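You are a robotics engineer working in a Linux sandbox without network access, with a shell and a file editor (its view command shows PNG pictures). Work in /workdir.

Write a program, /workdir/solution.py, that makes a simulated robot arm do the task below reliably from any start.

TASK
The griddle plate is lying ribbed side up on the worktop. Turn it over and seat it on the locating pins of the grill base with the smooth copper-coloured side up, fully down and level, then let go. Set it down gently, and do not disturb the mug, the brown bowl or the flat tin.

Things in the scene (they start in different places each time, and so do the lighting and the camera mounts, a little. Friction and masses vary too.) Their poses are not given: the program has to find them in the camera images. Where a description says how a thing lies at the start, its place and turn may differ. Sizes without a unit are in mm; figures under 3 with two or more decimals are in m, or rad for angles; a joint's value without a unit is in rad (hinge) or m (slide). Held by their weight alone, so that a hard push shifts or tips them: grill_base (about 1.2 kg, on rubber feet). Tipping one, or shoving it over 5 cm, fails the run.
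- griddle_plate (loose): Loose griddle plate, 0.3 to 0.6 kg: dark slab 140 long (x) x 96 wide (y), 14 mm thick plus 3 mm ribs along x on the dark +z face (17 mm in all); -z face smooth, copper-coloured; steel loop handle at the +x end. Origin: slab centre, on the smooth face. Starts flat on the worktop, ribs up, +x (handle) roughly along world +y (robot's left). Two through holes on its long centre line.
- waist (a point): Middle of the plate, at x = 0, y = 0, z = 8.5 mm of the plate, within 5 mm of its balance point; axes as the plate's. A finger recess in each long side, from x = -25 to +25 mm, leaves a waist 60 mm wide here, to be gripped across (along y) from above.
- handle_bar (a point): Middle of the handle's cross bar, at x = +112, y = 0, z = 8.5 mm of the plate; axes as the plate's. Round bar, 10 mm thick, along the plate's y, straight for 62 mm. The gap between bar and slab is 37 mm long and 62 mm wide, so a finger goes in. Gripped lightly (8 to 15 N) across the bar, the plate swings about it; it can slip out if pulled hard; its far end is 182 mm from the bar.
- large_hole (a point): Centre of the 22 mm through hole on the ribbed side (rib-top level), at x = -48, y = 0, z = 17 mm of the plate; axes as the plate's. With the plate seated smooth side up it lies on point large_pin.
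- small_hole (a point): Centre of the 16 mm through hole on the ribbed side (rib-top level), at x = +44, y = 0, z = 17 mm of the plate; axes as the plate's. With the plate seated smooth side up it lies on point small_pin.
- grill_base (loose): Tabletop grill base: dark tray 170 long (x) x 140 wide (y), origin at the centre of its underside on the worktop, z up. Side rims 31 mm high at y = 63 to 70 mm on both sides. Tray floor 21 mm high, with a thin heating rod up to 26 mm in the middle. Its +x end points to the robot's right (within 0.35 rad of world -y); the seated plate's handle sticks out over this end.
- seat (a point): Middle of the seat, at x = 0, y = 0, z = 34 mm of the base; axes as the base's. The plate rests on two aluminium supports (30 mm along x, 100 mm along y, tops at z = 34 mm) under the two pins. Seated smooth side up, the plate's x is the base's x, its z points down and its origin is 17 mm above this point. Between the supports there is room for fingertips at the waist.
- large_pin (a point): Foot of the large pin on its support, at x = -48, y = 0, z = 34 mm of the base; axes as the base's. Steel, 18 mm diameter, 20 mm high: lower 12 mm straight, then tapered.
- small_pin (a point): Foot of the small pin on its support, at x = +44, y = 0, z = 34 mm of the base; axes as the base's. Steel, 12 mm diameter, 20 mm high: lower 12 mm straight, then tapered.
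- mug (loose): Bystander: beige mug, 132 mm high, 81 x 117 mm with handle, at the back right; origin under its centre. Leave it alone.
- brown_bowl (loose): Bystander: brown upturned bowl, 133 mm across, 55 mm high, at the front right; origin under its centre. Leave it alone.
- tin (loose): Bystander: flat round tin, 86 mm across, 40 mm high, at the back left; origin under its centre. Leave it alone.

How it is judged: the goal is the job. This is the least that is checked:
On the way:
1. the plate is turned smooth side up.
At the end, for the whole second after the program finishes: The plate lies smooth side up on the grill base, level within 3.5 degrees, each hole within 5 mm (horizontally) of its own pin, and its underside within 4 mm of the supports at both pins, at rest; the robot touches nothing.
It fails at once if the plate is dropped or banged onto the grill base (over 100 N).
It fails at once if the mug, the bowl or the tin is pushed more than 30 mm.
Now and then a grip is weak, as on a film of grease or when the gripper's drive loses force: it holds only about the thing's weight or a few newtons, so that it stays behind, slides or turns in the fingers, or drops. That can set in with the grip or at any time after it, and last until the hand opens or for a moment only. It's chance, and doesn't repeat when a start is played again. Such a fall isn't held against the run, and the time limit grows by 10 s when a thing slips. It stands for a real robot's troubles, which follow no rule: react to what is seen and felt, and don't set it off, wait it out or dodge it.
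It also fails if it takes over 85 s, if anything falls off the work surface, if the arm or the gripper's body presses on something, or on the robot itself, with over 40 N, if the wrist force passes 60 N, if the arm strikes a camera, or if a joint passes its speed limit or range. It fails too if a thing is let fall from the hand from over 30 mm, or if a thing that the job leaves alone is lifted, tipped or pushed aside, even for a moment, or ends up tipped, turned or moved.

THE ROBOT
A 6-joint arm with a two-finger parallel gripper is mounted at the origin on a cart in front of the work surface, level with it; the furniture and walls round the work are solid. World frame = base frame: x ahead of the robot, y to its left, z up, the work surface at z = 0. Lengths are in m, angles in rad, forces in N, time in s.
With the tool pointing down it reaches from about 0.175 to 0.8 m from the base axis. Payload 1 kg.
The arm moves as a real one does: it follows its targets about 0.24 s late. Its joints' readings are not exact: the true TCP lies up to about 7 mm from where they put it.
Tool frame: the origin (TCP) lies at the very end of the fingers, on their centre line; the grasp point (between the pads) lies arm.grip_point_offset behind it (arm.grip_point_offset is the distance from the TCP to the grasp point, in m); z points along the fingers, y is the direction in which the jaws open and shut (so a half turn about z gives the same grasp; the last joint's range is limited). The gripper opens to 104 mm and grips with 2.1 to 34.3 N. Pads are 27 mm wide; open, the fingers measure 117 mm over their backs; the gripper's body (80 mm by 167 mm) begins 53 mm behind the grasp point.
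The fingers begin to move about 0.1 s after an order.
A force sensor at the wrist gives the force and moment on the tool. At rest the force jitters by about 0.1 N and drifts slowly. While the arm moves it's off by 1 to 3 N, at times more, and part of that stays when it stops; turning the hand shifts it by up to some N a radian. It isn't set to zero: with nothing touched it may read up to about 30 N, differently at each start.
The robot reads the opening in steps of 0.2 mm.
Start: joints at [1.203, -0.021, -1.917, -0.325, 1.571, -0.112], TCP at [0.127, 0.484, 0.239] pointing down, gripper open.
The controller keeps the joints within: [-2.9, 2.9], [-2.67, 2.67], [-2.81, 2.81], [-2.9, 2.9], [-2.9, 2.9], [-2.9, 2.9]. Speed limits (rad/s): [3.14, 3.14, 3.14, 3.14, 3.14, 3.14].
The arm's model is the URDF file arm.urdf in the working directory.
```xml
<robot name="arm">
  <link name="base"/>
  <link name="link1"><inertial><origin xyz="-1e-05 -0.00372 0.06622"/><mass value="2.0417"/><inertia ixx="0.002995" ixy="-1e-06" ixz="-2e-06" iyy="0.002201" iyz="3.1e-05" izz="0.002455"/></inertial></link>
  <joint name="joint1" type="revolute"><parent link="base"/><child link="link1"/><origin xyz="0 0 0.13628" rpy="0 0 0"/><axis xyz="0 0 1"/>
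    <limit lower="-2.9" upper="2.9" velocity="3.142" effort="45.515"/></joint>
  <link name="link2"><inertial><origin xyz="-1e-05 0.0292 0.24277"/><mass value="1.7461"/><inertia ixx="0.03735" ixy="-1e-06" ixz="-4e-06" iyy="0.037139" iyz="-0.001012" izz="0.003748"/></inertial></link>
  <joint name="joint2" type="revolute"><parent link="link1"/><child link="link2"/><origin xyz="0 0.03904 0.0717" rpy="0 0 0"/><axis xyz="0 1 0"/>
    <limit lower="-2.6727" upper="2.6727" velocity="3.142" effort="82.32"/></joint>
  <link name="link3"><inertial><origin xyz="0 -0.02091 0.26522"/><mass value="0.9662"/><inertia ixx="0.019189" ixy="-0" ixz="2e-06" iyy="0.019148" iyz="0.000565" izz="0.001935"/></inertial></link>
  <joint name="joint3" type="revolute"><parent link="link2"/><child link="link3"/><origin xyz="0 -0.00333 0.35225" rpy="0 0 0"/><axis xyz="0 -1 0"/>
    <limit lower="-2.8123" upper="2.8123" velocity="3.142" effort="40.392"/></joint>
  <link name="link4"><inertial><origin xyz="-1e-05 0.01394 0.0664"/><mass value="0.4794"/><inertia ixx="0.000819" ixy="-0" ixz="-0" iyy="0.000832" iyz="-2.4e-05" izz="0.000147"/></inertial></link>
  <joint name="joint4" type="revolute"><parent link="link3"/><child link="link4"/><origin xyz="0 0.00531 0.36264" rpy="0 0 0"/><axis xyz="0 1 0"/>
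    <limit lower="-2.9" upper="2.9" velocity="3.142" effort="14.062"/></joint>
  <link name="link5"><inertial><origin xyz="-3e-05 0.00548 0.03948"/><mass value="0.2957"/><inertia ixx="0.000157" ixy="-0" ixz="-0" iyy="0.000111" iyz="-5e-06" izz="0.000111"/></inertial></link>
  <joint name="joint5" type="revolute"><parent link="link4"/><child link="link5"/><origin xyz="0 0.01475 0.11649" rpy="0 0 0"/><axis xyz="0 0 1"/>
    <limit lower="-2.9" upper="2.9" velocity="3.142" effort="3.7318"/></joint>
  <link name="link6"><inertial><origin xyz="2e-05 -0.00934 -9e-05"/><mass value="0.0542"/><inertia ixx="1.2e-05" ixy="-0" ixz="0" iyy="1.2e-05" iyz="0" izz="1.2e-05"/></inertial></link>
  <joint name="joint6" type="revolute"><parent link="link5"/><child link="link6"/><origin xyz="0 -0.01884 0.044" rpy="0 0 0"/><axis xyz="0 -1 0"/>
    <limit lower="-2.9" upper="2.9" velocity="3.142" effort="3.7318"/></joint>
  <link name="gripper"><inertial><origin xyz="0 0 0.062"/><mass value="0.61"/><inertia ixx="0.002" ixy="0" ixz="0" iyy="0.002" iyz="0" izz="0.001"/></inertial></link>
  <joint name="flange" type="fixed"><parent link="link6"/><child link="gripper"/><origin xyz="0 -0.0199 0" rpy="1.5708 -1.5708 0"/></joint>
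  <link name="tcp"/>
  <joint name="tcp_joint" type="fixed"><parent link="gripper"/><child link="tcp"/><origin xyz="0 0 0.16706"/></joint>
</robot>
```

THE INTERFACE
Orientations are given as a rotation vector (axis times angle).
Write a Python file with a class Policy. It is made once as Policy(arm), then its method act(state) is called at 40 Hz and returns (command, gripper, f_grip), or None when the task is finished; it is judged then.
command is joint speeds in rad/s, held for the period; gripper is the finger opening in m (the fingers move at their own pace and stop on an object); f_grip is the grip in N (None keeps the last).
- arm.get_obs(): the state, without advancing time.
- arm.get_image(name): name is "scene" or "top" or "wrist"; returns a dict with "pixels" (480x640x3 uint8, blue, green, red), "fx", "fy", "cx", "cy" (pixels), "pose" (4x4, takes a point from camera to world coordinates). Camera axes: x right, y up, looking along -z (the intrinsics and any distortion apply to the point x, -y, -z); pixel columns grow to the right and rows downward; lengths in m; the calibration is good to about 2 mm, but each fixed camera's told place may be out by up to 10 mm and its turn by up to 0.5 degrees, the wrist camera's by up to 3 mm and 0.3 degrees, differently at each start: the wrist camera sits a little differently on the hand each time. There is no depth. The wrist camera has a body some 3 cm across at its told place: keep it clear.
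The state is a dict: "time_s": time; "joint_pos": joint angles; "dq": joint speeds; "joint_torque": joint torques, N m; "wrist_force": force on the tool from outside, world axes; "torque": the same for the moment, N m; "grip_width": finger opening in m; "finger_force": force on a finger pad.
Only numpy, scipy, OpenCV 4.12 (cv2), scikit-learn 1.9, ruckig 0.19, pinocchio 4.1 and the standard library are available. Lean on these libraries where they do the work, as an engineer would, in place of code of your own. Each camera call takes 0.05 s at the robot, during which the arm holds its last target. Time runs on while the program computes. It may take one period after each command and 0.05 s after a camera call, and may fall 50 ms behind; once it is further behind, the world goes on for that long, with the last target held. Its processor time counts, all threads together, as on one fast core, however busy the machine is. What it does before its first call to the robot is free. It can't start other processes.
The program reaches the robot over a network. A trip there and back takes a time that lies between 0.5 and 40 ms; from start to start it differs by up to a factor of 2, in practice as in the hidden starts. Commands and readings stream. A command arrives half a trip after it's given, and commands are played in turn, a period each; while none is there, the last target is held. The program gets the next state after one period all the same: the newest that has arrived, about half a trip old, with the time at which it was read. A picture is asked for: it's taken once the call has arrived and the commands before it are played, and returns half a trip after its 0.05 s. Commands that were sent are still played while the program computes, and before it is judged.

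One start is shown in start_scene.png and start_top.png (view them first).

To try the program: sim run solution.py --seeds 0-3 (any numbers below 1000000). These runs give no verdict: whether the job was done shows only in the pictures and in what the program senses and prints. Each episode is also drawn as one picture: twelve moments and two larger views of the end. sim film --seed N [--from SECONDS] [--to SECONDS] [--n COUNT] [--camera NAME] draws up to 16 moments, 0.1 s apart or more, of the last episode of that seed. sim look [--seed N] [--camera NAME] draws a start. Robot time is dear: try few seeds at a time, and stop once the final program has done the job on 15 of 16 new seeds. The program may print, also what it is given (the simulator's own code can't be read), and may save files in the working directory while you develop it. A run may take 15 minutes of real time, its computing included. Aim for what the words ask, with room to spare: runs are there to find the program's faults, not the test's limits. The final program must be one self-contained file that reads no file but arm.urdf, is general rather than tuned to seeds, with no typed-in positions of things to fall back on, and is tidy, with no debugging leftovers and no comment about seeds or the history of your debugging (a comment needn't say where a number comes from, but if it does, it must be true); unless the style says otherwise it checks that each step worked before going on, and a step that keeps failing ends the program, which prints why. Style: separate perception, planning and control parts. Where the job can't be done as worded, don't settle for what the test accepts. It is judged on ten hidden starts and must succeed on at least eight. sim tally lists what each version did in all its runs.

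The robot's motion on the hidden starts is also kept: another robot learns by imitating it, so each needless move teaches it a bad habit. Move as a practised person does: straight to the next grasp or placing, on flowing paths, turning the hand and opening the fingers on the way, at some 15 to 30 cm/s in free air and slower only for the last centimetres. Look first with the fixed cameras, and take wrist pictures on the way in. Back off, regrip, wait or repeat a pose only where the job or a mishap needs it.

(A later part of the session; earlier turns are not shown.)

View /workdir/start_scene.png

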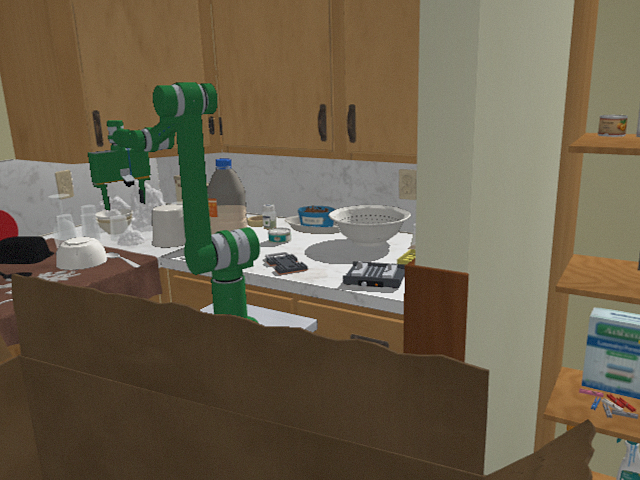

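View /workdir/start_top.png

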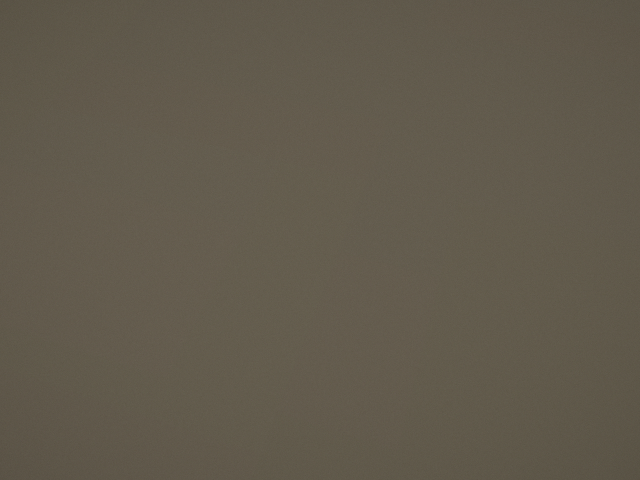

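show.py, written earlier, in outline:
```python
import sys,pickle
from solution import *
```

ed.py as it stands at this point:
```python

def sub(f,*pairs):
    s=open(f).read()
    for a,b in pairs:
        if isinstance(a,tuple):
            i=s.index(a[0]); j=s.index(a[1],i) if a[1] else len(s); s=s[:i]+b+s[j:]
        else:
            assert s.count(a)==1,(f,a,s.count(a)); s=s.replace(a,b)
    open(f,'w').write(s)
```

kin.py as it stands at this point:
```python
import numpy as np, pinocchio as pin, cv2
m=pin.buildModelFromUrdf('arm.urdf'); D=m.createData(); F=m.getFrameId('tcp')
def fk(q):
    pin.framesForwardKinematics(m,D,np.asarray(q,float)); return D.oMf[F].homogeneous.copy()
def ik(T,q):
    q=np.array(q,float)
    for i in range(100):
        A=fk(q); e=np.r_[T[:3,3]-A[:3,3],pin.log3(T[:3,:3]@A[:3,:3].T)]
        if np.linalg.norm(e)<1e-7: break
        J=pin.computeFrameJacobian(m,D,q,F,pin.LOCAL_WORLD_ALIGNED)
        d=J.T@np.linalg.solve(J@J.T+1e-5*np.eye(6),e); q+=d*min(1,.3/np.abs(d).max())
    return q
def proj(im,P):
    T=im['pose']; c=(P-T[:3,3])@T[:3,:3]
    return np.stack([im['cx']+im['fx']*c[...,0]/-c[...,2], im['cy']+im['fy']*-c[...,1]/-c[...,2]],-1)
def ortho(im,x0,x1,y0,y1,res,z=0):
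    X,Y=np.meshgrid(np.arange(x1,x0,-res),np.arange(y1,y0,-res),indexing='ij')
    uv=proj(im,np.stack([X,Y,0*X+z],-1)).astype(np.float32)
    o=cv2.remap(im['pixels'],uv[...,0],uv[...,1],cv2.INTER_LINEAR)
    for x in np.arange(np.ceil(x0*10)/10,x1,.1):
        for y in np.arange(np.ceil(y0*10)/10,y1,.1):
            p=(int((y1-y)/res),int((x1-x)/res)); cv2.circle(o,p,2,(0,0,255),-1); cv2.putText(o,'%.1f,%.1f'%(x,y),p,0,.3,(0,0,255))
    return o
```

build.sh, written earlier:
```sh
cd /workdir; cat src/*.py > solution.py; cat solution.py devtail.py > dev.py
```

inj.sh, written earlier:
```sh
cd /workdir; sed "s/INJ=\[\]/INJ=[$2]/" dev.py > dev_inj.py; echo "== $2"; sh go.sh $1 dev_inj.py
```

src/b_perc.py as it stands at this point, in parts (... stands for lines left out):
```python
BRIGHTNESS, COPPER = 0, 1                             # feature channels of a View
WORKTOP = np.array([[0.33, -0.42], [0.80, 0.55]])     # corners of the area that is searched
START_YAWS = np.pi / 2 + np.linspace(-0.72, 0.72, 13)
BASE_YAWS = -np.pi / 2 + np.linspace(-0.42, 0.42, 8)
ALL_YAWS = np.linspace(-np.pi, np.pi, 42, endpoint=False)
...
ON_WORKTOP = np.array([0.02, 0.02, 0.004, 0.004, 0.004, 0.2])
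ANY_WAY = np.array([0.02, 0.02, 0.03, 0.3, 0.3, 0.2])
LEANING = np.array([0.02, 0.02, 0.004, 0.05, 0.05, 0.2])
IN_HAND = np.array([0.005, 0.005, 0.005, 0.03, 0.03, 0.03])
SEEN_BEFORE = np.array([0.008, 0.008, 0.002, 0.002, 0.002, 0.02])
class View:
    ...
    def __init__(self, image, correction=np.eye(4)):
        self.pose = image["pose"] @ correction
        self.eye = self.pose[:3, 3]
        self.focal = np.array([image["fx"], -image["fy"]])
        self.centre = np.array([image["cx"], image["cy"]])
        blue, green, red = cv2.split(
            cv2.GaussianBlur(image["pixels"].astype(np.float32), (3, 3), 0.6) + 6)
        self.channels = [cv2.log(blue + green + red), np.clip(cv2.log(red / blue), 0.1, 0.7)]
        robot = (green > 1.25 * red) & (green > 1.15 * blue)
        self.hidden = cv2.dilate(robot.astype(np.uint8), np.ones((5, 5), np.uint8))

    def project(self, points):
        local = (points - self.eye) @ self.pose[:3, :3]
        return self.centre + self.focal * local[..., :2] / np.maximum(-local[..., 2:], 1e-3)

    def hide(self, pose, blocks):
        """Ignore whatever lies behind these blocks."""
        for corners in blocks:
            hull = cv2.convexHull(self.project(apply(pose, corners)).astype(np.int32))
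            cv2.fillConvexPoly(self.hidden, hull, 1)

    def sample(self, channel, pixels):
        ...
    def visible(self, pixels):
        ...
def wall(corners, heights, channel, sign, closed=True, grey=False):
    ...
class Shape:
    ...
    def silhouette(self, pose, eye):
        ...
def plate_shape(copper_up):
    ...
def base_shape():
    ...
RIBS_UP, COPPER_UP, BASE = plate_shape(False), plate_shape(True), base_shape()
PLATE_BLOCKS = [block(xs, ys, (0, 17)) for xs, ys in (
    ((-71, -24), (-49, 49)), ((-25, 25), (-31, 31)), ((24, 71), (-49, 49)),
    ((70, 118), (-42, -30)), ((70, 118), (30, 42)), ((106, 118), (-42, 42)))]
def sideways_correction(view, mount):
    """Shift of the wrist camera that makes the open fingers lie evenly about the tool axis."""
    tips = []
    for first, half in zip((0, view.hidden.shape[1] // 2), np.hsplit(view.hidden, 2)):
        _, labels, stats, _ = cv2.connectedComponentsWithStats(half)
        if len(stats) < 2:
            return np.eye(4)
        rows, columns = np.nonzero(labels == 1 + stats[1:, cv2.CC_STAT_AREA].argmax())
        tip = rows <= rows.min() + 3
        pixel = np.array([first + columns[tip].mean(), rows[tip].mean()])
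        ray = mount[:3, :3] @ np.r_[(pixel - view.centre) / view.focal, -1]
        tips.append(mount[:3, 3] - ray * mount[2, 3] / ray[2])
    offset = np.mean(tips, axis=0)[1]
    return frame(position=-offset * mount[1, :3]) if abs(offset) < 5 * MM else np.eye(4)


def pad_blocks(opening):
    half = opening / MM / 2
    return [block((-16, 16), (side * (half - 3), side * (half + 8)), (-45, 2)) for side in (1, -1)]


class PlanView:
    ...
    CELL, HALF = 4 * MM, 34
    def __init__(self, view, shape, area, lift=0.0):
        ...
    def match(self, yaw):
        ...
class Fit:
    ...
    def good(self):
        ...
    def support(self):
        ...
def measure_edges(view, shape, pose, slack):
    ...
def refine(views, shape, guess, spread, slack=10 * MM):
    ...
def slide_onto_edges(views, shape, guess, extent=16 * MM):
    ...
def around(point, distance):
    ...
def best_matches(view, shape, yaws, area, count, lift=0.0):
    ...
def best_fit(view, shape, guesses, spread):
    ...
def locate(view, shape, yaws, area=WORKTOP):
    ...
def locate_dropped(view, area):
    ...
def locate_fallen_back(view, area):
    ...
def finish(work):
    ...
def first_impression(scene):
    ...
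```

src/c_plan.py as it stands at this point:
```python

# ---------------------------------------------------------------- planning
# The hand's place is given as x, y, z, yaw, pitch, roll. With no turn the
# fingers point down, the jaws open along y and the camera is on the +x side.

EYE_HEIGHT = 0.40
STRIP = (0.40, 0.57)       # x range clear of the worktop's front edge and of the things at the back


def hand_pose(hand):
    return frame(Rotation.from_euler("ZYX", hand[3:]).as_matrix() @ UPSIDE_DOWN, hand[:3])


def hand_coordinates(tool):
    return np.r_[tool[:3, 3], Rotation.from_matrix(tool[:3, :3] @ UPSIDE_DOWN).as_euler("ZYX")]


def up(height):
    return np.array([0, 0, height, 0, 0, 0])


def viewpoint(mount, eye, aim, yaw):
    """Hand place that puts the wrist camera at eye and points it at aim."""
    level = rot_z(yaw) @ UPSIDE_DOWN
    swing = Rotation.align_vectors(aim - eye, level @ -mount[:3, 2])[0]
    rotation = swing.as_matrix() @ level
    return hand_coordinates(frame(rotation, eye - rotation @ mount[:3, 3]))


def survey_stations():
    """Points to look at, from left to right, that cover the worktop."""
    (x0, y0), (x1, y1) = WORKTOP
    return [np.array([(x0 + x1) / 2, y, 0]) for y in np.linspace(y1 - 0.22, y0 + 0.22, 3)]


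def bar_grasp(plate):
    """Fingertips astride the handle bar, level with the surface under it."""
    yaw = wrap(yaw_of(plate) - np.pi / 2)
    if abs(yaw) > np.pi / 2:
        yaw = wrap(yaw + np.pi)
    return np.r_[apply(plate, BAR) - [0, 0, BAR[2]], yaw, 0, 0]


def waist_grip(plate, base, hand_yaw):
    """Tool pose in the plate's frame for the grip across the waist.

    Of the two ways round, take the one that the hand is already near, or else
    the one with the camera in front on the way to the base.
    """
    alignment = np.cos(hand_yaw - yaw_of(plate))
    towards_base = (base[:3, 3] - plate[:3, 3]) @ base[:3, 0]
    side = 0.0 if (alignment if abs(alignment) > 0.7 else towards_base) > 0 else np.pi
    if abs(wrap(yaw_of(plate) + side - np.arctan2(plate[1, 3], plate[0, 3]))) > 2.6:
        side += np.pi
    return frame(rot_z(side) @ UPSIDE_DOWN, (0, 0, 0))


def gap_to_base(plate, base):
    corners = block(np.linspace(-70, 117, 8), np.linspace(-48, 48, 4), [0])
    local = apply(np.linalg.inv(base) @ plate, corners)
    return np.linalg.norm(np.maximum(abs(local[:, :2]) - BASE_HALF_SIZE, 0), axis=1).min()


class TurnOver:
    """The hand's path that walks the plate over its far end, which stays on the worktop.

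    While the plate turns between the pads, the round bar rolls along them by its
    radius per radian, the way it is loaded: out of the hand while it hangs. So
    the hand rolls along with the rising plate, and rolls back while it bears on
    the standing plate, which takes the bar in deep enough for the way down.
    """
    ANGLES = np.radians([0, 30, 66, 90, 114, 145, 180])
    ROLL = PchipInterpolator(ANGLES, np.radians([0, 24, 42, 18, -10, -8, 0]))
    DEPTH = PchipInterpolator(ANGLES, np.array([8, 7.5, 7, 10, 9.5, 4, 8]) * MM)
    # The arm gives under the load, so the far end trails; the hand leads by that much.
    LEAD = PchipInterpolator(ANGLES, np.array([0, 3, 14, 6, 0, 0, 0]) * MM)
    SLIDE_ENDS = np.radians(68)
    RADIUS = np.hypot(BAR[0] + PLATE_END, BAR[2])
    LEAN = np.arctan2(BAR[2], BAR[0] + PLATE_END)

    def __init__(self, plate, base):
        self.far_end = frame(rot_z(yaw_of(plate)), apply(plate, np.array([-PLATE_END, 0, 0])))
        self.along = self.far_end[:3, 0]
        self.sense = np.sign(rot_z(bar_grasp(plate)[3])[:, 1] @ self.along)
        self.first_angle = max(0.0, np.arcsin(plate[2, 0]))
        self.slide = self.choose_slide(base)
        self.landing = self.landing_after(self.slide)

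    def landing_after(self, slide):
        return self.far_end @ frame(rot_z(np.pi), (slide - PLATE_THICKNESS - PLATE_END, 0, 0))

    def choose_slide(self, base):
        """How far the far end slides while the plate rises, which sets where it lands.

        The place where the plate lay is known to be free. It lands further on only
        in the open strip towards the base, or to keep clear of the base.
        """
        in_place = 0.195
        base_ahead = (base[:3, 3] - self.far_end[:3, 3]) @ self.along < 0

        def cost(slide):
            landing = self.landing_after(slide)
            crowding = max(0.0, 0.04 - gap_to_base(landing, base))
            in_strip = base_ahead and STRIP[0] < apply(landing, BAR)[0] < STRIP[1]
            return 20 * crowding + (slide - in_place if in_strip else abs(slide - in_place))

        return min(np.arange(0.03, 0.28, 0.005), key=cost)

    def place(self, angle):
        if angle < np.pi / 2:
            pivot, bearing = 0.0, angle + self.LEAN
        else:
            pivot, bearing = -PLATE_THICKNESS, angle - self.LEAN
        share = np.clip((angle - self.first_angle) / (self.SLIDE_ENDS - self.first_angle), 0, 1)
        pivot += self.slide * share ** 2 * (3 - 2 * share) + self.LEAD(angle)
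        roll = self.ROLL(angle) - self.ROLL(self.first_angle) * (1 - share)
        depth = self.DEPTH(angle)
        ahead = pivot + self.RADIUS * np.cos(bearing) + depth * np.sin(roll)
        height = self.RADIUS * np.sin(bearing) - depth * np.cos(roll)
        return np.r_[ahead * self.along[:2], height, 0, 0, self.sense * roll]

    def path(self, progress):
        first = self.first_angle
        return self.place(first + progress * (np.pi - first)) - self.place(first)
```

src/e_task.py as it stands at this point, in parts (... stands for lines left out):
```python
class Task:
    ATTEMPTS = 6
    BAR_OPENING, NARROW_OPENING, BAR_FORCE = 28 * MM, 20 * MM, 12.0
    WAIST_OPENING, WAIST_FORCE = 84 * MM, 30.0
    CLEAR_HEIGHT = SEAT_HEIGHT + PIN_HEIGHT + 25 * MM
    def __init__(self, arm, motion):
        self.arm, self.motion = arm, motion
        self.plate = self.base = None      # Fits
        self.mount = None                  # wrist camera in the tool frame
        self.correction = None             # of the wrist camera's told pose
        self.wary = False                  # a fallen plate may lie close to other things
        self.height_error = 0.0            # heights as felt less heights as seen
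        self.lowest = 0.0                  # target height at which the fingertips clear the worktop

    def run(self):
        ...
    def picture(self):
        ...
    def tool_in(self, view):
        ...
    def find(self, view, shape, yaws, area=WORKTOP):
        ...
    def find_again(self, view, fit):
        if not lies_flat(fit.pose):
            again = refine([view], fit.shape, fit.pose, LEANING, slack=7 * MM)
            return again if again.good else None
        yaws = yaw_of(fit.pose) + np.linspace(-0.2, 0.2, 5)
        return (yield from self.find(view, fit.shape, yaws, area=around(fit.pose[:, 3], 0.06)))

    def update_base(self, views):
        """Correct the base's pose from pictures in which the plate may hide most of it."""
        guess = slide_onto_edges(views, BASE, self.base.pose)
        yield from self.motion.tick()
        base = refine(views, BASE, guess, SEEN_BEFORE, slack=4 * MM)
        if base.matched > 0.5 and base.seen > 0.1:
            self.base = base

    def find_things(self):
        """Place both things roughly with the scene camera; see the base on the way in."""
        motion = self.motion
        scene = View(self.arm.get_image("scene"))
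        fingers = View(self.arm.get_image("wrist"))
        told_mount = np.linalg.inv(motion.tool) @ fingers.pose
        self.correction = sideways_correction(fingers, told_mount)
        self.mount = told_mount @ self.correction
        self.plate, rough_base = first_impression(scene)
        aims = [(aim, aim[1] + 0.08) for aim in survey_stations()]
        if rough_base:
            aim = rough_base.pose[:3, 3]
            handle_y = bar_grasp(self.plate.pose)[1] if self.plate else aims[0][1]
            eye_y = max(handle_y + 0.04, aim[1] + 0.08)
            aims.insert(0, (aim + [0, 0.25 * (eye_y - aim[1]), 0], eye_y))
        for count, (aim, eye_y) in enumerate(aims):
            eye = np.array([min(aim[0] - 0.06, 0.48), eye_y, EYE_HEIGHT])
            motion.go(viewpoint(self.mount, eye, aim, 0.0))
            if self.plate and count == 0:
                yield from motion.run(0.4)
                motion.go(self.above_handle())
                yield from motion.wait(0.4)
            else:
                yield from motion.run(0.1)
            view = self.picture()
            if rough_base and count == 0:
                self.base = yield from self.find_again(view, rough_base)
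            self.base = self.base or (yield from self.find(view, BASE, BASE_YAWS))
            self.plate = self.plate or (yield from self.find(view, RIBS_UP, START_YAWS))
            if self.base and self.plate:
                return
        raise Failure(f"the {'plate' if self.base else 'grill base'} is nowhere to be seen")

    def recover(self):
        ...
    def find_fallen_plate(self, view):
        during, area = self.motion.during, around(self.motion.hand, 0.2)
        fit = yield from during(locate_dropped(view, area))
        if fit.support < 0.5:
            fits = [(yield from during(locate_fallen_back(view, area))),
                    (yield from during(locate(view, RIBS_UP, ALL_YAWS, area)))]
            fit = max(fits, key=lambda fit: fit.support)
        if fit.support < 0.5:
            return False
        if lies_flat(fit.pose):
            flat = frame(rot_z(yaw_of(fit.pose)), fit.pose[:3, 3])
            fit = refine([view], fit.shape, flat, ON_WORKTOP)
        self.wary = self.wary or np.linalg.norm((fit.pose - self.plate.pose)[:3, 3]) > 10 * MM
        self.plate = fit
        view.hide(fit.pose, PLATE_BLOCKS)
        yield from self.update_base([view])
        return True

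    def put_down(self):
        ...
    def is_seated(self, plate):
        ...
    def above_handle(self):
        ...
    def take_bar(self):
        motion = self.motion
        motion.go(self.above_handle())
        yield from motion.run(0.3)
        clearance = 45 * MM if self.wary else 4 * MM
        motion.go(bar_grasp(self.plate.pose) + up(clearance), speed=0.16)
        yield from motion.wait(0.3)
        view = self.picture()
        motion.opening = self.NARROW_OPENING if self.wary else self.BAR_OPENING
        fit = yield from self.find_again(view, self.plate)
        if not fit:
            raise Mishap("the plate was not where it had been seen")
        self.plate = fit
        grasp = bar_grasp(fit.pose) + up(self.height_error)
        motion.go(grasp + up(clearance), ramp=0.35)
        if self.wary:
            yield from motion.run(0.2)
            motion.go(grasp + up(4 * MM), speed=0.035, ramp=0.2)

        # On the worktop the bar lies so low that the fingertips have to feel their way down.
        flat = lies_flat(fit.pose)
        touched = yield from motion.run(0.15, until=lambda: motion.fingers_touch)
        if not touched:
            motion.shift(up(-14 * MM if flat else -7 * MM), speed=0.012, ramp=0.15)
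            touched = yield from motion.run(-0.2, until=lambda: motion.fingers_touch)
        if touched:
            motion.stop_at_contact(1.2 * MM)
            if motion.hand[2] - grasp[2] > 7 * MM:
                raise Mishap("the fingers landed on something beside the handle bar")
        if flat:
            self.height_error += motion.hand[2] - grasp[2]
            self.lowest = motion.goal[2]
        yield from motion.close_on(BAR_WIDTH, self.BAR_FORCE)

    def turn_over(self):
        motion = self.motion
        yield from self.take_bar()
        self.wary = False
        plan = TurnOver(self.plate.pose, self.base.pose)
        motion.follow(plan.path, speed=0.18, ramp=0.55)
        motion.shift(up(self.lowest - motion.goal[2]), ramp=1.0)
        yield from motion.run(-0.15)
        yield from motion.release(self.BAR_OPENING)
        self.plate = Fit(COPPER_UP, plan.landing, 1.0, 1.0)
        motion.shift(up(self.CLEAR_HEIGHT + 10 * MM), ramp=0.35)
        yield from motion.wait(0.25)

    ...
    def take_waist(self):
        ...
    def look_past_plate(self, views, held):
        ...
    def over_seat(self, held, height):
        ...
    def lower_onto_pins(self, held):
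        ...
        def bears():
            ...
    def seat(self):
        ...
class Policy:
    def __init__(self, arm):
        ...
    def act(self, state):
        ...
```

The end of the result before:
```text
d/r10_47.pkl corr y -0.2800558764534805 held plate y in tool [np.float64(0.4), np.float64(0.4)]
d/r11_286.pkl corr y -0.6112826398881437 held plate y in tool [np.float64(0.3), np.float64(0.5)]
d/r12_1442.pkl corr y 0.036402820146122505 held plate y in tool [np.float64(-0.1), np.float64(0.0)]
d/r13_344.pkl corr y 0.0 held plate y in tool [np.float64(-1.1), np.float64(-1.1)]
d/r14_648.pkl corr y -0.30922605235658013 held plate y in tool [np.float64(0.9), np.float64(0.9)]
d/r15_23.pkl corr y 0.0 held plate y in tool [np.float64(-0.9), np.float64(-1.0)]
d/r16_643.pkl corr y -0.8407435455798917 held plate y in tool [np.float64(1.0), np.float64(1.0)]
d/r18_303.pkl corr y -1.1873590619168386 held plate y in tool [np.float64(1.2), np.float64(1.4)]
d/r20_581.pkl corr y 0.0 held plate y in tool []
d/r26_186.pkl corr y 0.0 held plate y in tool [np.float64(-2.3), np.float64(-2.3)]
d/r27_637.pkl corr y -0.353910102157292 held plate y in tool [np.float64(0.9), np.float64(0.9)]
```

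```bash
cd /workdir; python3 - <<'E'
from show import *
O=[]
for fn in ('d/r13_344.pkl','d/r26_186.pkl','d/r14_648.pkl'):
    I,L,F=pickle.load(open(fn,'rb')); v=View(I[1]); O.append(np.vstack([I[1]['pixels'],cv2.cvtColor(v.hidden*255,cv2.COLOR_GRAY2BGR)]))
cv2.imwrite('t.png',np.hstack(O))
E
```

View /workdir/t.png

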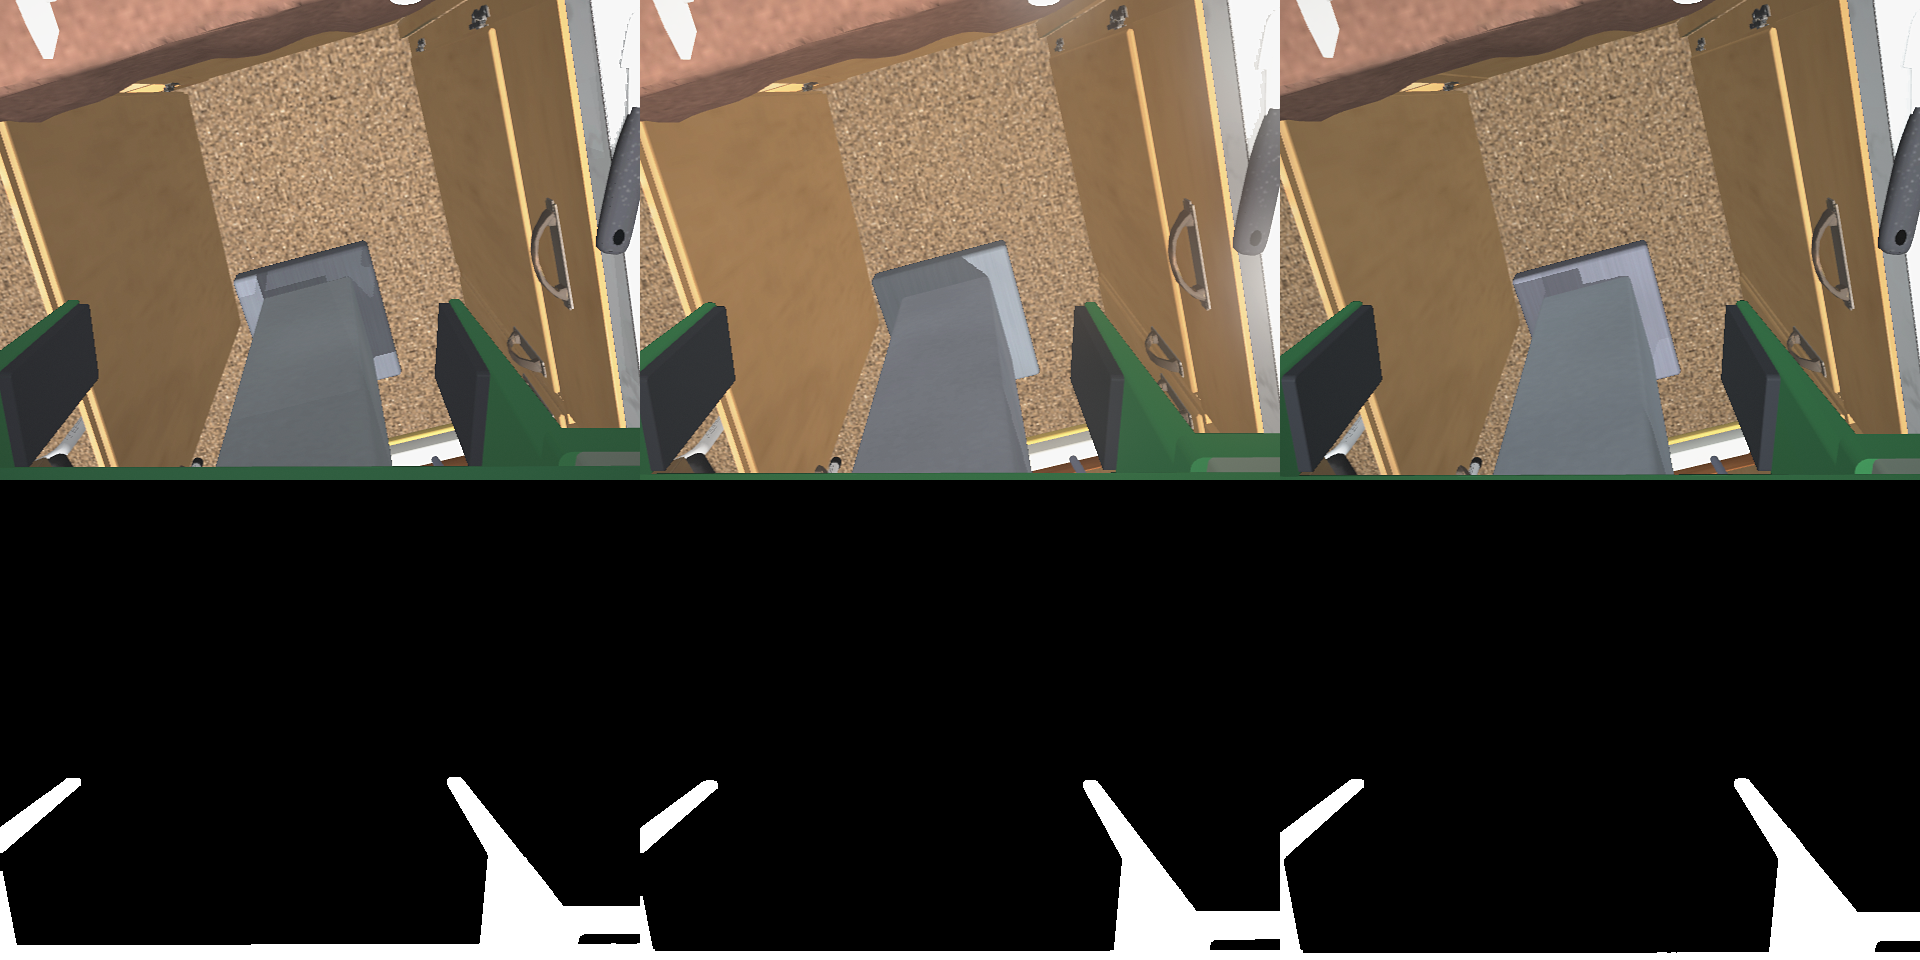

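```bash
cd /workdir; python3 - <<'E'
from ed import sub
sub('src/b_perc.py',
(('        if len(stats) < 2:','        tip = rows'),'''        rows, columns = np.nonzero(half * (stats[:, cv2.CC_STAT_AREA] > 300)[labels])
        if not len(rows):
            return np.eye(4)
'''))
E
sh build.sh; python3 - <<'E'
from show import *
K=Kinematics()
for fn in ('d/r13_344.pkl','d/r15_23.pkl','d/r26_186.pkl','d/r18_303.pkl'):
    I,L,F=pickle.load(open(fn,'rb')); v=View(I[1]); m=np.linalg.inv(K.forward(I[1]['st']['joint_pos']))@v.pose
    print(((m@sideways_correction(v,m))[1,3]-m[1,3])*1e3)
E
sh inj.sh 3,6,5 "('turn_over',1.3,'drop')"
```

```text
1.2453153197536058
1.318505228028205
2.3880105574546686
-1.1873590619168386
== ('turn_over',1.3,'drop')
seed 3: ran (26.4 s, 0.07 s of it while the program computed)
 {'wrist_N': 15.73, 'joint_speed': 0.47}
  printed:
    At 7.0 s the plate slipped out of the hand.
    The plate is seated.
    d/r28_581.pkl end 25.1
seed 6: ran (37.11 s)
 {'wrist_N': 12.63, 'joint_speed': 0.57}
  printed:
    At 7.1 s the plate slipped out of the hand.
    At 11.9 s the fingers landed on something beside the handle bar.
    At 16.7 s the fingers landed on something beside the handle bar.
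    The plate is seated.
    d/r30_648.pkl end 35.8
seed 5: ran (26.24 s, 0.08 s of it while the program computed)
 {'wrist_N': 11.33, 'joint_speed': 0.45}
  printed:
    At 6.9 s the plate slipped out of the hand.
    The plate is seated.
    d/r29_286.pkl end 24.9
3 run
d/r28_581.pkl close z13 xy9 | turn_ z11 xy5 | lower z1 xy1 | relea z17 xy12 | wmin 5.7 ffmin 0.0 final err [-0.2 -0.8  0.4] yaw -0.0 tilt 0.7; base moved [0.4 0.0] m 0.93
d/r30_648.pkl close z6 xy5 | turn_ z11 xy5 | lower z3 xy1 | relea z10 xy5 | wmin 5.7 ffmin 0.0 final err [-0.6  0.8  0.8] yaw 0.0 tilt 0.5; base moved [1.9 8.6] m 0.99
d/r29_286.pkl close z11 xy8 | turn_ z8 xy5 | lower z5 xy4 | relea z15 xy9 | wmin 5.7 ffmin 0.0 final err [-1.1  0.4  0.0] yaw 0.4 tilt 0.4; base moved [-2.1  2.2] m 0.96
```

```bash
cd /workdir; python3 show.py d/r30_648.pkl 10.5 24 3 | grep  "take_bar\|release\|close" | cut -c1-150 | awk 'NR<6 || $5+0<75' | head -70; python3 - <<'E'
from show import *
I,L,F=pickle.load(open('d/r30_648.pkl','rb'))
from kin import ortho
cv2.imwrite('t.png',np.hstack([ortho(i,.52,.76,.24,.48,.0005,z=.04) for i in I if i['tag']=='take_bar']))
E
```

View /workdir/t.png

```text
  3  2.88 wrist  take_bar     ribs     553.0   194.6  -2.2 yaw   65.60 tilt  0.05 -0.00 m 0.90 s 0.97 moved [-3.3 -0.3 -2.2]
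  5 10.57 wrist  take_bar     ribs     561.1   219.3  -2.6 yaw   65.61 tilt  0.04 -0.02 m 0.93 s 0.99 moved [-2.2 -1.3 -2.6]
  7 15.43 wrist  take_bar     ribs     561.2   219.1  -2.6 yaw   65.61 tilt  0.04 -0.02 m 0.93 s 1.00 moved [ 0.3  0.1 -2.6]
  9 20.28 wrist  take_bar     ribs     561.2   219.1  -2.6 yaw   65.61 tilt  0.05 -0.03 m 0.93 s 1.00 moved [-3.8  0.1 -2.6]
take_bar   10.50 [599.6 296.7 173.0] [-24.5  -0.1 -10.2] v   0 dr [0.9 2.2 2.1] F [0.0 0.0 0.0] w 100.1 0.0
take_bar   11.38 [609.5 323.7  66.3] [-24.5  -0.4  -2.2] v 136 dr [2.2 2.4 2.9] F [-0.1 -2.4 -1.2] w 20.0 0.0
take_bar   11.45 [609.6 323.0  57.9] [-24.5  -0.3  -1.3] v 108 dr [2.2 1.7 2.8] F [ 0.1 -2.1 -0.2] w 20.0 0.0
take_bar   11.53 [609.9 322.0  51.7] [-24.6  -0.3  -0.7] v  79 dr [2.6 0.8 2.8] F [ 0.7 -2.1  0.3] w 20.0 0.0
take_bar   11.60 [610.6 320.6  47.2] [-24.7  -0.4  -0.3] v  62 dr [ 3.3 -0.7  2.9] F [ 0.4 -3.1  0.2] w 20.0 0.0
take_bar   11.68 [610.2 320.9  43.3] [-24.6  -0.4  -0.1] v  53 dr [ 2.9 -0.4  2.8] F [ 1.0 -3.0 -0.0] w 20.0 0.0
take_bar   11.75 [609.8 321.1  39.9] [-24.5  -0.4   0.1] v  45 dr [ 2.4 -0.2  2.6] F [ 1.0 -2.6  0.2] w 20.0 0.0
take_bar   11.82 [609.5 321.1  36.7] [-24.5  -0.4   0.1] v  42 dr [ 2.2 -0.2  2.4] F [ 0.9 -2.8  0.3] w 20.0 0.0
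release    11.90 [610.2 321.5  35.3] [-24.2  -0.5   0.3] v  18 dr [2.8 0.2 3.8] F [-4.0 -5.0  8.4] w 20.0 4.1
release    11.97 [611.3 321.8  35.1] [-24.2  -0.8   0.5] v  15 dr [3.9 0.5 6.3] F [-5.7 -6.6 11.9] w 20.0 6.0
release    12.05 [612.2 320.6  35.1] [-24.2  -1.0   0.4] v  19 dr [ 4.9 -0.7  7.1] F [-3.7 -7.3 10.2] w 25.9 5.1
take_bar   16.20 [608.5 322.9  68.1] [-24.3  -0.3  -2.8] v 142 dr [1.1 1.7 1.5] F [ 0.5 -4.5  0.1] w 20.0 0.0
take_bar   16.27 [608.4 322.4  58.9] [-24.4  -0.3  -1.8] v 118 dr [1.0 1.2 1.3] F [ 0.9 -3.7 -1.4] w 20.0 0.0
take_bar   16.35 [608.6 321.5  52.1] [-24.4  -0.3  -1.1] v  87 dr [1.2 0.4 1.3] F [-0.0 -2.4 -0.5] w 20.0 0.0
take_bar   16.43 [609.2 320.4  47.1] [-24.5  -0.3  -0.6] v  64 dr [ 1.7 -0.7  1.5] F [ 1.2 -2.1 -1.0] w 20.0 0.0
take_bar   16.50 [609.7 319.7  43.4] [-24.5  -0.4  -0.3] v  48 dr [ 2.2 -1.4  1.7] F [ 0.2 -1.9 -0.5] w 20.0 0.0
take_bar   16.57 [609.4 320.5  40.2] [-24.5  -0.4  -0.0] v  43 dr [ 1.9 -0.6  1.9] F [ 1.2 -2.2 -0.6] w 20.0 0.0
take_bar   16.65 [609.3 320.7  37.2] [-24.4  -0.4   0.0] v  39 dr [ 1.8 -0.5  2.0] F [ 1.4 -3.6  0.0] w 20.0 0.0
release    16.73 [609.4 320.9  34.7] [-24.3  -0.4   0.1] v  32 dr [ 2.0 -0.3  2.3] F [-0.9 -4.0  3.1] w 20.0 1.9
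release    16.80 [609.8 320.2  32.2] [-24.2  -0.5   0.1] v  44 dr [ 2.3 -1.0  2.5] F [-0.1 -4.2  1.0] w 20.0 0.8
release    16.88 [609.2 320.1  29.9] [-24.3  -0.4   0.1] v  27 dr [ 1.7 -1.0  1.9] F [ 0.3 -2.6  0.8] w 24.5 0.6
take_bar   21.03 [608.6 322.9  71.5] [-24.4  -0.3  -3.1] v 148 dr [1.1 1.8 1.5] F [-0.5 -3.8 -1.1] w 20.0 0.0
take_bar   21.11 [608.5 322.5  61.7] [-24.4  -0.3  -2.1] v 127 dr [1.0 1.4 1.3] F [ 0.4 -3.7  0.4] w 20.0 0.0
take_bar   21.18 [608.5 321.8  54.1] [-24.4  -0.3  -1.3] v  97 dr [1.1 0.7 1.3] F [-0.3 -2.5 -1.0] w 20.0 0.0
take_bar   21.26 [609.0 320.8  48.6] [-24.5  -0.3  -0.7] v  71 dr [ 1.5 -0.3  1.4] F [ 0.0 -1.2 -1.0] w 20.0 0.0
take_bar   21.33 [609.8 319.3  44.6] [-24.6  -0.5  -0.5] v  57 dr [ 2.4 -1.8  1.7] F [ 0.9 -2.9 -0.5] w 20.0 0.0
take_bar   21.41 [609.4 320.3  41.2] [-24.5  -0.4  -0.1] v  46 dr [ 2.0 -0.8  1.9] F [ 0.5 -2.6 -0.0] w 20.0 0.0
take_bar   21.48 [609.3 320.7  38.2] [-24.5  -0.4   0.0] v  40 dr [ 1.8 -0.5  2.0] F [ 0.5 -1.9  0.0] w 20.0 0.0
take_bar   21.56 [609.2 320.7  35.3] [-24.4  -0.4   0.1] v  38 dr [ 1.8 -0.4  2.0] F [ 0.2 -2.9 -0.1] w 20.0 0.0
take_bar   21.63 [609.1 320.9  32.5] [-24.4  -0.4   0.1] v  37 dr [ 1.7 -0.2  2.0] F [ 0.5 -2.6 -0.1] w 20.0 0.0
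take_bar   21.71 [609.1 321.0  29.8] [-24.4  -0.4   0.2] v  36 dr [ 1.6 -0.1  2.0] F [ 0.0 -1.8  0.1] w 20.0 0.0
take_bar   21.78 [609.0 321.1  27.1] [-24.4  -0.4   0.2] v  36 dr [ 1.6 -0.0  1.9] F [ 0.6 -2.4  0.3] w 20.0 0.0
take_bar   21.86 [609.0 321.2  24.4] [-24.4  -0.4   0.2] v  36 dr [1.5 0.0 1.9] F [ 0.4 -1.9  0.4] w 20.0 0.0
take_bar   21.93 [609.0 321.2  21.8] [-24.4  -0.3   0.2] v  35 dr [1.5 0.1 1.9] F [ 0.2 -1.2  0.4] w 20.0 0.0
take_bar   22.01 [608.9 321.2  19.1] [-24.4  -0.3   0.2] v  35 dr [1.5 0.1 1.9] F [ 0.4 -1.9 -0.2] w 20.0 0.0
take_bar   22.08 [608.9 321.2  16.5] [-24.4  -0.3   0.2] v  35 dr [1.5 0.1 1.8] F [ 0.0 -2.1 -0.2] w 20.0 0.0
take_bar   22.16 [608.9 321.2  13.8] [-24.4  -0.3   0.2] v  35 dr [1.5 0.1 1.8] F [-0.1 -3.0 -0.1] w 20.0 0.0
take_bar   22.23 [608.9 321.2  11.2] [-24.4  -0.3   0.2] v  35 dr [1.5 0.1 1.8] F [-0.1 -2.1 -0.1] w 20.0 0.0
take_bar   22.31 [608.9 321.2   8.6] [-24.4  -0.3   0.2] v  35 dr [1.5 0.1 1.8] F [-0.7 -2.2 -0.2] w 20.0 0.0
take_bar   22.38 [608.9 321.2   6.1] [-24.4  -0.3   0.2] v  33 dr [1.4 0.1 1.8] F [ 0.9 -2.7 -0.4] w 20.0 0.0
take_bar   22.46 [608.8 321.2   4.0] [-24.4  -0.3   0.2] v  27 dr [1.4 0.1 1.8] F [ 0.1 -1.9 -0.7] w 20.0 0.0
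take_bar   22.53 [608.9 321.2   2.4] [-24.4  -0.3   0.2] v  20 dr [1.4 0.1 1.8] F [ 0.1 -2.1  0.0] w 20.0 0.0
take_bar   22.61 [608.9 321.2   1.1] [-24.4  -0.3   0.2] v  17 dr [1.4 0.1 1.8] F [ 0.3 -2.4 -0.3] w 20.0 0.0
take_bar   22.68 [608.9 321.2  -0.1] [-24.4  -0.3   0.2] v  15 dr [1.4 0.1 1.8] F [ 0.1 -1.9 -1.1] w 20.0 0.0
take_bar   22.76 [608.9 321.2  -1.1] [-24.4  -0.3   0.2] v  14 dr [1.4 0.1 1.8] F [ 0.2 -2.1 -0.7] w 20.0 0.0
take_bar   22.83 [608.9 321.2  -2.1] [-24.4  -0.3   0.2] v  13 dr [1.4 0.1 1.8] F [ 0.6 -1.9 -0.6] w 20.0 0.0
take_bar   22.91 [608.8 321.2  -3.0] [-24.4  -0.3   0.2] v  13 dr [1.4 0.1 1.8] F [ 0.4 -2.0 -0.2] w 20.0 0.0
take_bar   22.98 [608.8 321.2  -4.0] [-24.4  -0.3   0.2] v  13 dr [1.4 0.1 1.7] F [ 0.2 -2.0  0.1] w 20.0 0.0
close_on   23.06 [609.0 321.3  -4.3] [-24.4  -0.4   0.2] v   4 dr [1.5 0.2 2.3] F [-2.4 -3.7  4.3] w 20.0 2.2
close_on   23.13 [609.3 321.2  -4.3] [-24.4  -0.5   0.2] v   6 dr [1.9 0.0 3.0] F [-1.4 -4.3  3.7] w 17.9 2.0
close_on   23.21 [609.7 320.5  -4.3] [-24.3  -0.5   0.2] v   8 dr [ 2.2 -0.6  2.4] F [-0.6 -4.8  3.6] w 9.5 13.6
close_on   23.28 [609.6 320.5  -4.3] [-24.3  -0.5   0.2] v   0 dr [ 2.2 -0.6  1.7] F [ 1.1 -4.1  3.1] w 9.5 13.5
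```

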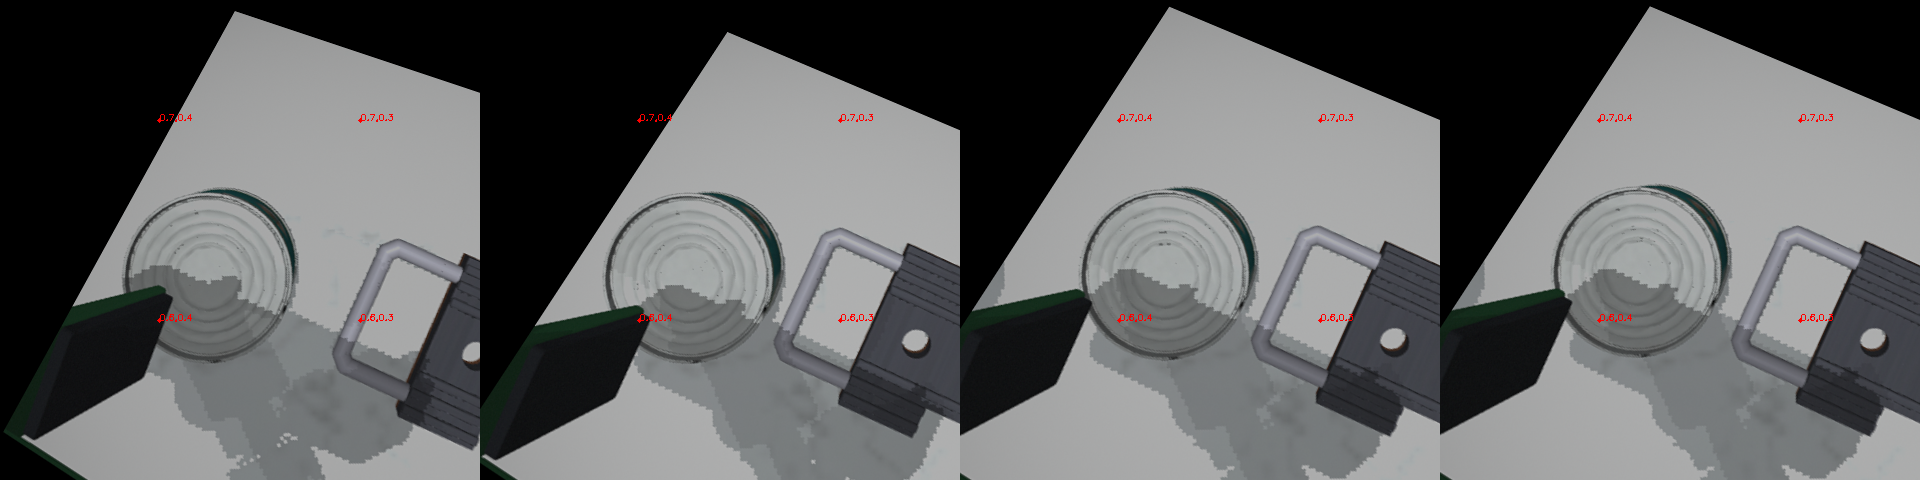

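```bash
cd /workdir; python3 - <<'E'
from ed import sub
sub('src/b_perc.py',
('''        self.eye = self.pose[:3, 3]
''','''        self.eye = self.pose[:3, 3]
        self.pixels = image["pixels"]
'''),
('''    def hide(self,''','''    def rays(self, pixels):
        """World directions through the given pixels."""
        return np.c_[(pixels - self.centre) / self.focal, -np.ones(len(pixels))] @ self.pose[:3, :3].T

    def hide(self,'''),
('''        pixel = np.array([first + columns[tip].mean(), rows[tip].mean()])
        ray = mount[:3, :3] @ np.r_[(pixel - view.centre) / view.focal, -1]
''','''        pixel = np.array([[first + columns[tip].mean(), rows[tip].mean()]])
        ray = mount[:3, :3] @ view.pose[:3, :3].T @ view.rays(pixel)[0]
'''),
('def pad_blocks(','''def bystanders(view):
    """Points on the coloured things that stand on the white worktop."""
    hsv = cv2.cvtColor(cv2.blur(view.pixels, (3, 3)), cv2.COLOR_BGR2HSV)
    coloured = cv2.inRange(hsv, (0, 70, 35), (180, 255, 255)) * (view.hidden == 0)
    rows, columns = np.nonzero(cv2.erode(coloured, np.ones((3, 3), np.uint8))[::3, ::3])
    rays = view.rays(3.0 * np.c_[columns, rows])
    points = view.eye + rays * (20 * MM - view.eye[2]) / rays[:, 2:]
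    inside = (points[:, :2] > WORKTOP[0] + [0.05, 0]) & (points[:, :2] < WORKTOP[1])
    return np.unique(points[inside.all(axis=1)].round(2), axis=0)


def pad_blocks('''))
sub('src/c_plan.py',
('def __init__(self, plate, base):','def __init__(self, plate, base, obstacles):'),
('self.choose_slide(base)','self.choose_slide(base, obstacles)'),
('def choose_slide(self, base):','def choose_slide(self, base, obstacles):'),
('in the open strip towards the base, or to keep clear of the base.','in the open strip towards the base, or to keep clear of other things.'),
('in_place = 0.195','in_place = 0.19'),
('''            crowding = max(0.0, 0.04 - gap_to_base(landing, base))
''','''            gap = min(gap_to_base(landing, base), gap_to_points(landing, obstacles))
            crowding = max(0.0, 0.04 - gap)
'''),
('STRIP = (0.40, 0.57)','STRIP = (0.40, 0.59)'),
('np.arange(0.03, 0.28, 0.005)','np.arange(0.02, 0.28, 0.005)'),
('class TurnOver','''def gap_to_points(plate, points):
    local = apply(np.linalg.inv(plate), points)[:, :2]
    outside = local - local.clip(*block((-70, 117), (-48, 48), [0])[[0, -1], :2])
    return np.linalg.norm(outside, axis=1).min(initial=np.inf)


class TurnOver'''))
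sub('src/e_task.py',
('TurnOver(self.plate.pose, self.base.pose)','TurnOver(self.plate.pose, self.base.pose, self.obstacles)'),
('        self.mount = None ','        self.obstacles = np.empty((0, 3))\n        self.mount = None '),
('''            if self.base and self.plate:
''','''            self.note_obstacles(view)
            if self.base and self.plate:
'''),
('''        self.plate = fit
        grasp = bar_grasp''','''        self.plate = fit
        view.hide(fit.pose, PLATE_BLOCKS)
        self.note_obstacles(view)
        grasp = bar_grasp'''),
('    def update_base','''    def note_obstacles(self, view):
        self.obstacles = np.vstack([self.obstacles, bystanders(view)])

    def update_base'''))
E
sh build.sh; python3 - <<'E'
from show import *
import glob,time
K=Kinematics(); seen=set(); O=[]
for fn in sorted(glob.glob('d/r*.pkl'),key=lambda f:-int(f[3:].split('_')[0])):
    if fn.split('_')[1] in seen: continue
    seen.add(fn.split('_')[1])
    I,L,F=pickle.load(open(fn,'rb')); m=np.linalg.inv(K.forward(I[1]['st']['joint_pos']))@I[1]['pose']
    P=[f[2] for f in F if f[1]=='ribs'][1]; B=[f[2] for f in F if f[1]=='base'][1]; obs=[]
    for k in (2,3):
        v=View(I[k]); v.hide(v.pose@np.linalg.inv(m),pad_blocks(.104))
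        if k==3: v.hide(P,PLATE_BLOCKS)
        t=time.time(); obs.append(bystanders(v)); t=time.time()-t
    obs=np.vstack(obs); t1=time.time(); T=TurnOver(P,B,obs); t1=time.time()-t1; print(fn,len(obs),'%.0f %.0f ms'%(t*1e3,t1*1e3),'slide %.3f'%T.slide,'%.3f'%TurnOver(P,B,obs[:0]).slide,'gap %.3f'%gap_to_points(P,obs))
    o=np.full((300,600,3),255,np.uint8); px=lambda p:np.c_[(.55-p[:,1])*600,(.8-p[:,0])*600].astype(np.int32)
    for p in px(obs): cv2.circle(o,tuple(p.tolist()),2,(0,0,255),-1)
    for X,b,c in((P,block((-70,117),(-48,48),[0]),(0,0,0)),(T.landing,block((-70,117),(-48,48),[0]),(0,128,255)),(B,block((-85,85),(-70,70),[0]),(255,0,0))): cv2.polylines(o,[cv2.convexHull(px(apply(X,b)))],True,c)
    cv2.rectangle(o,(0,0),(599,299),0); O.append(o)
O.append(O[0]*0)
cv2.imwrite('t.png',np.vstack([np.hstack(O[i:i+3]) for i in (0,3,6,9)]))
E
```

View /workdir/t.png

```text
d/r30_648.pkl 202 2 11 ms slide 0.020 0.020 gap 0.047
d/r29_286.pkl 5 2 7 ms slide 0.095 0.190 gap 0.000
d/r28_581.pkl 10 4 8 ms slide 0.120 0.190 gap 0.000
d/r27_637.pkl 201 3 10 ms slide 0.055 0.055 gap 0.075
d/r26_186.pkl 17 3 6 ms slide 0.190 0.190 gap 0.082
d/r23_23.pkl 197 2 10 ms slide 0.020 0.020 gap 0.319
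d/r21_47.pkl 207 2 6 ms slide 0.160 0.160 gap 0.078
d/r19_1442.pkl 211 2 6 ms slide 0.145 0.145 gap 0.296
d/r18_303.pkl 51 2 6 ms slide 0.190 0.190 gap 0.041
d/r16_643.pkl 11 2 6 ms slide 0.190 0.190 gap 0.069
d/r13_344.pkl 10 2 6 ms slide 0.190 0.190 gap 0.057
```

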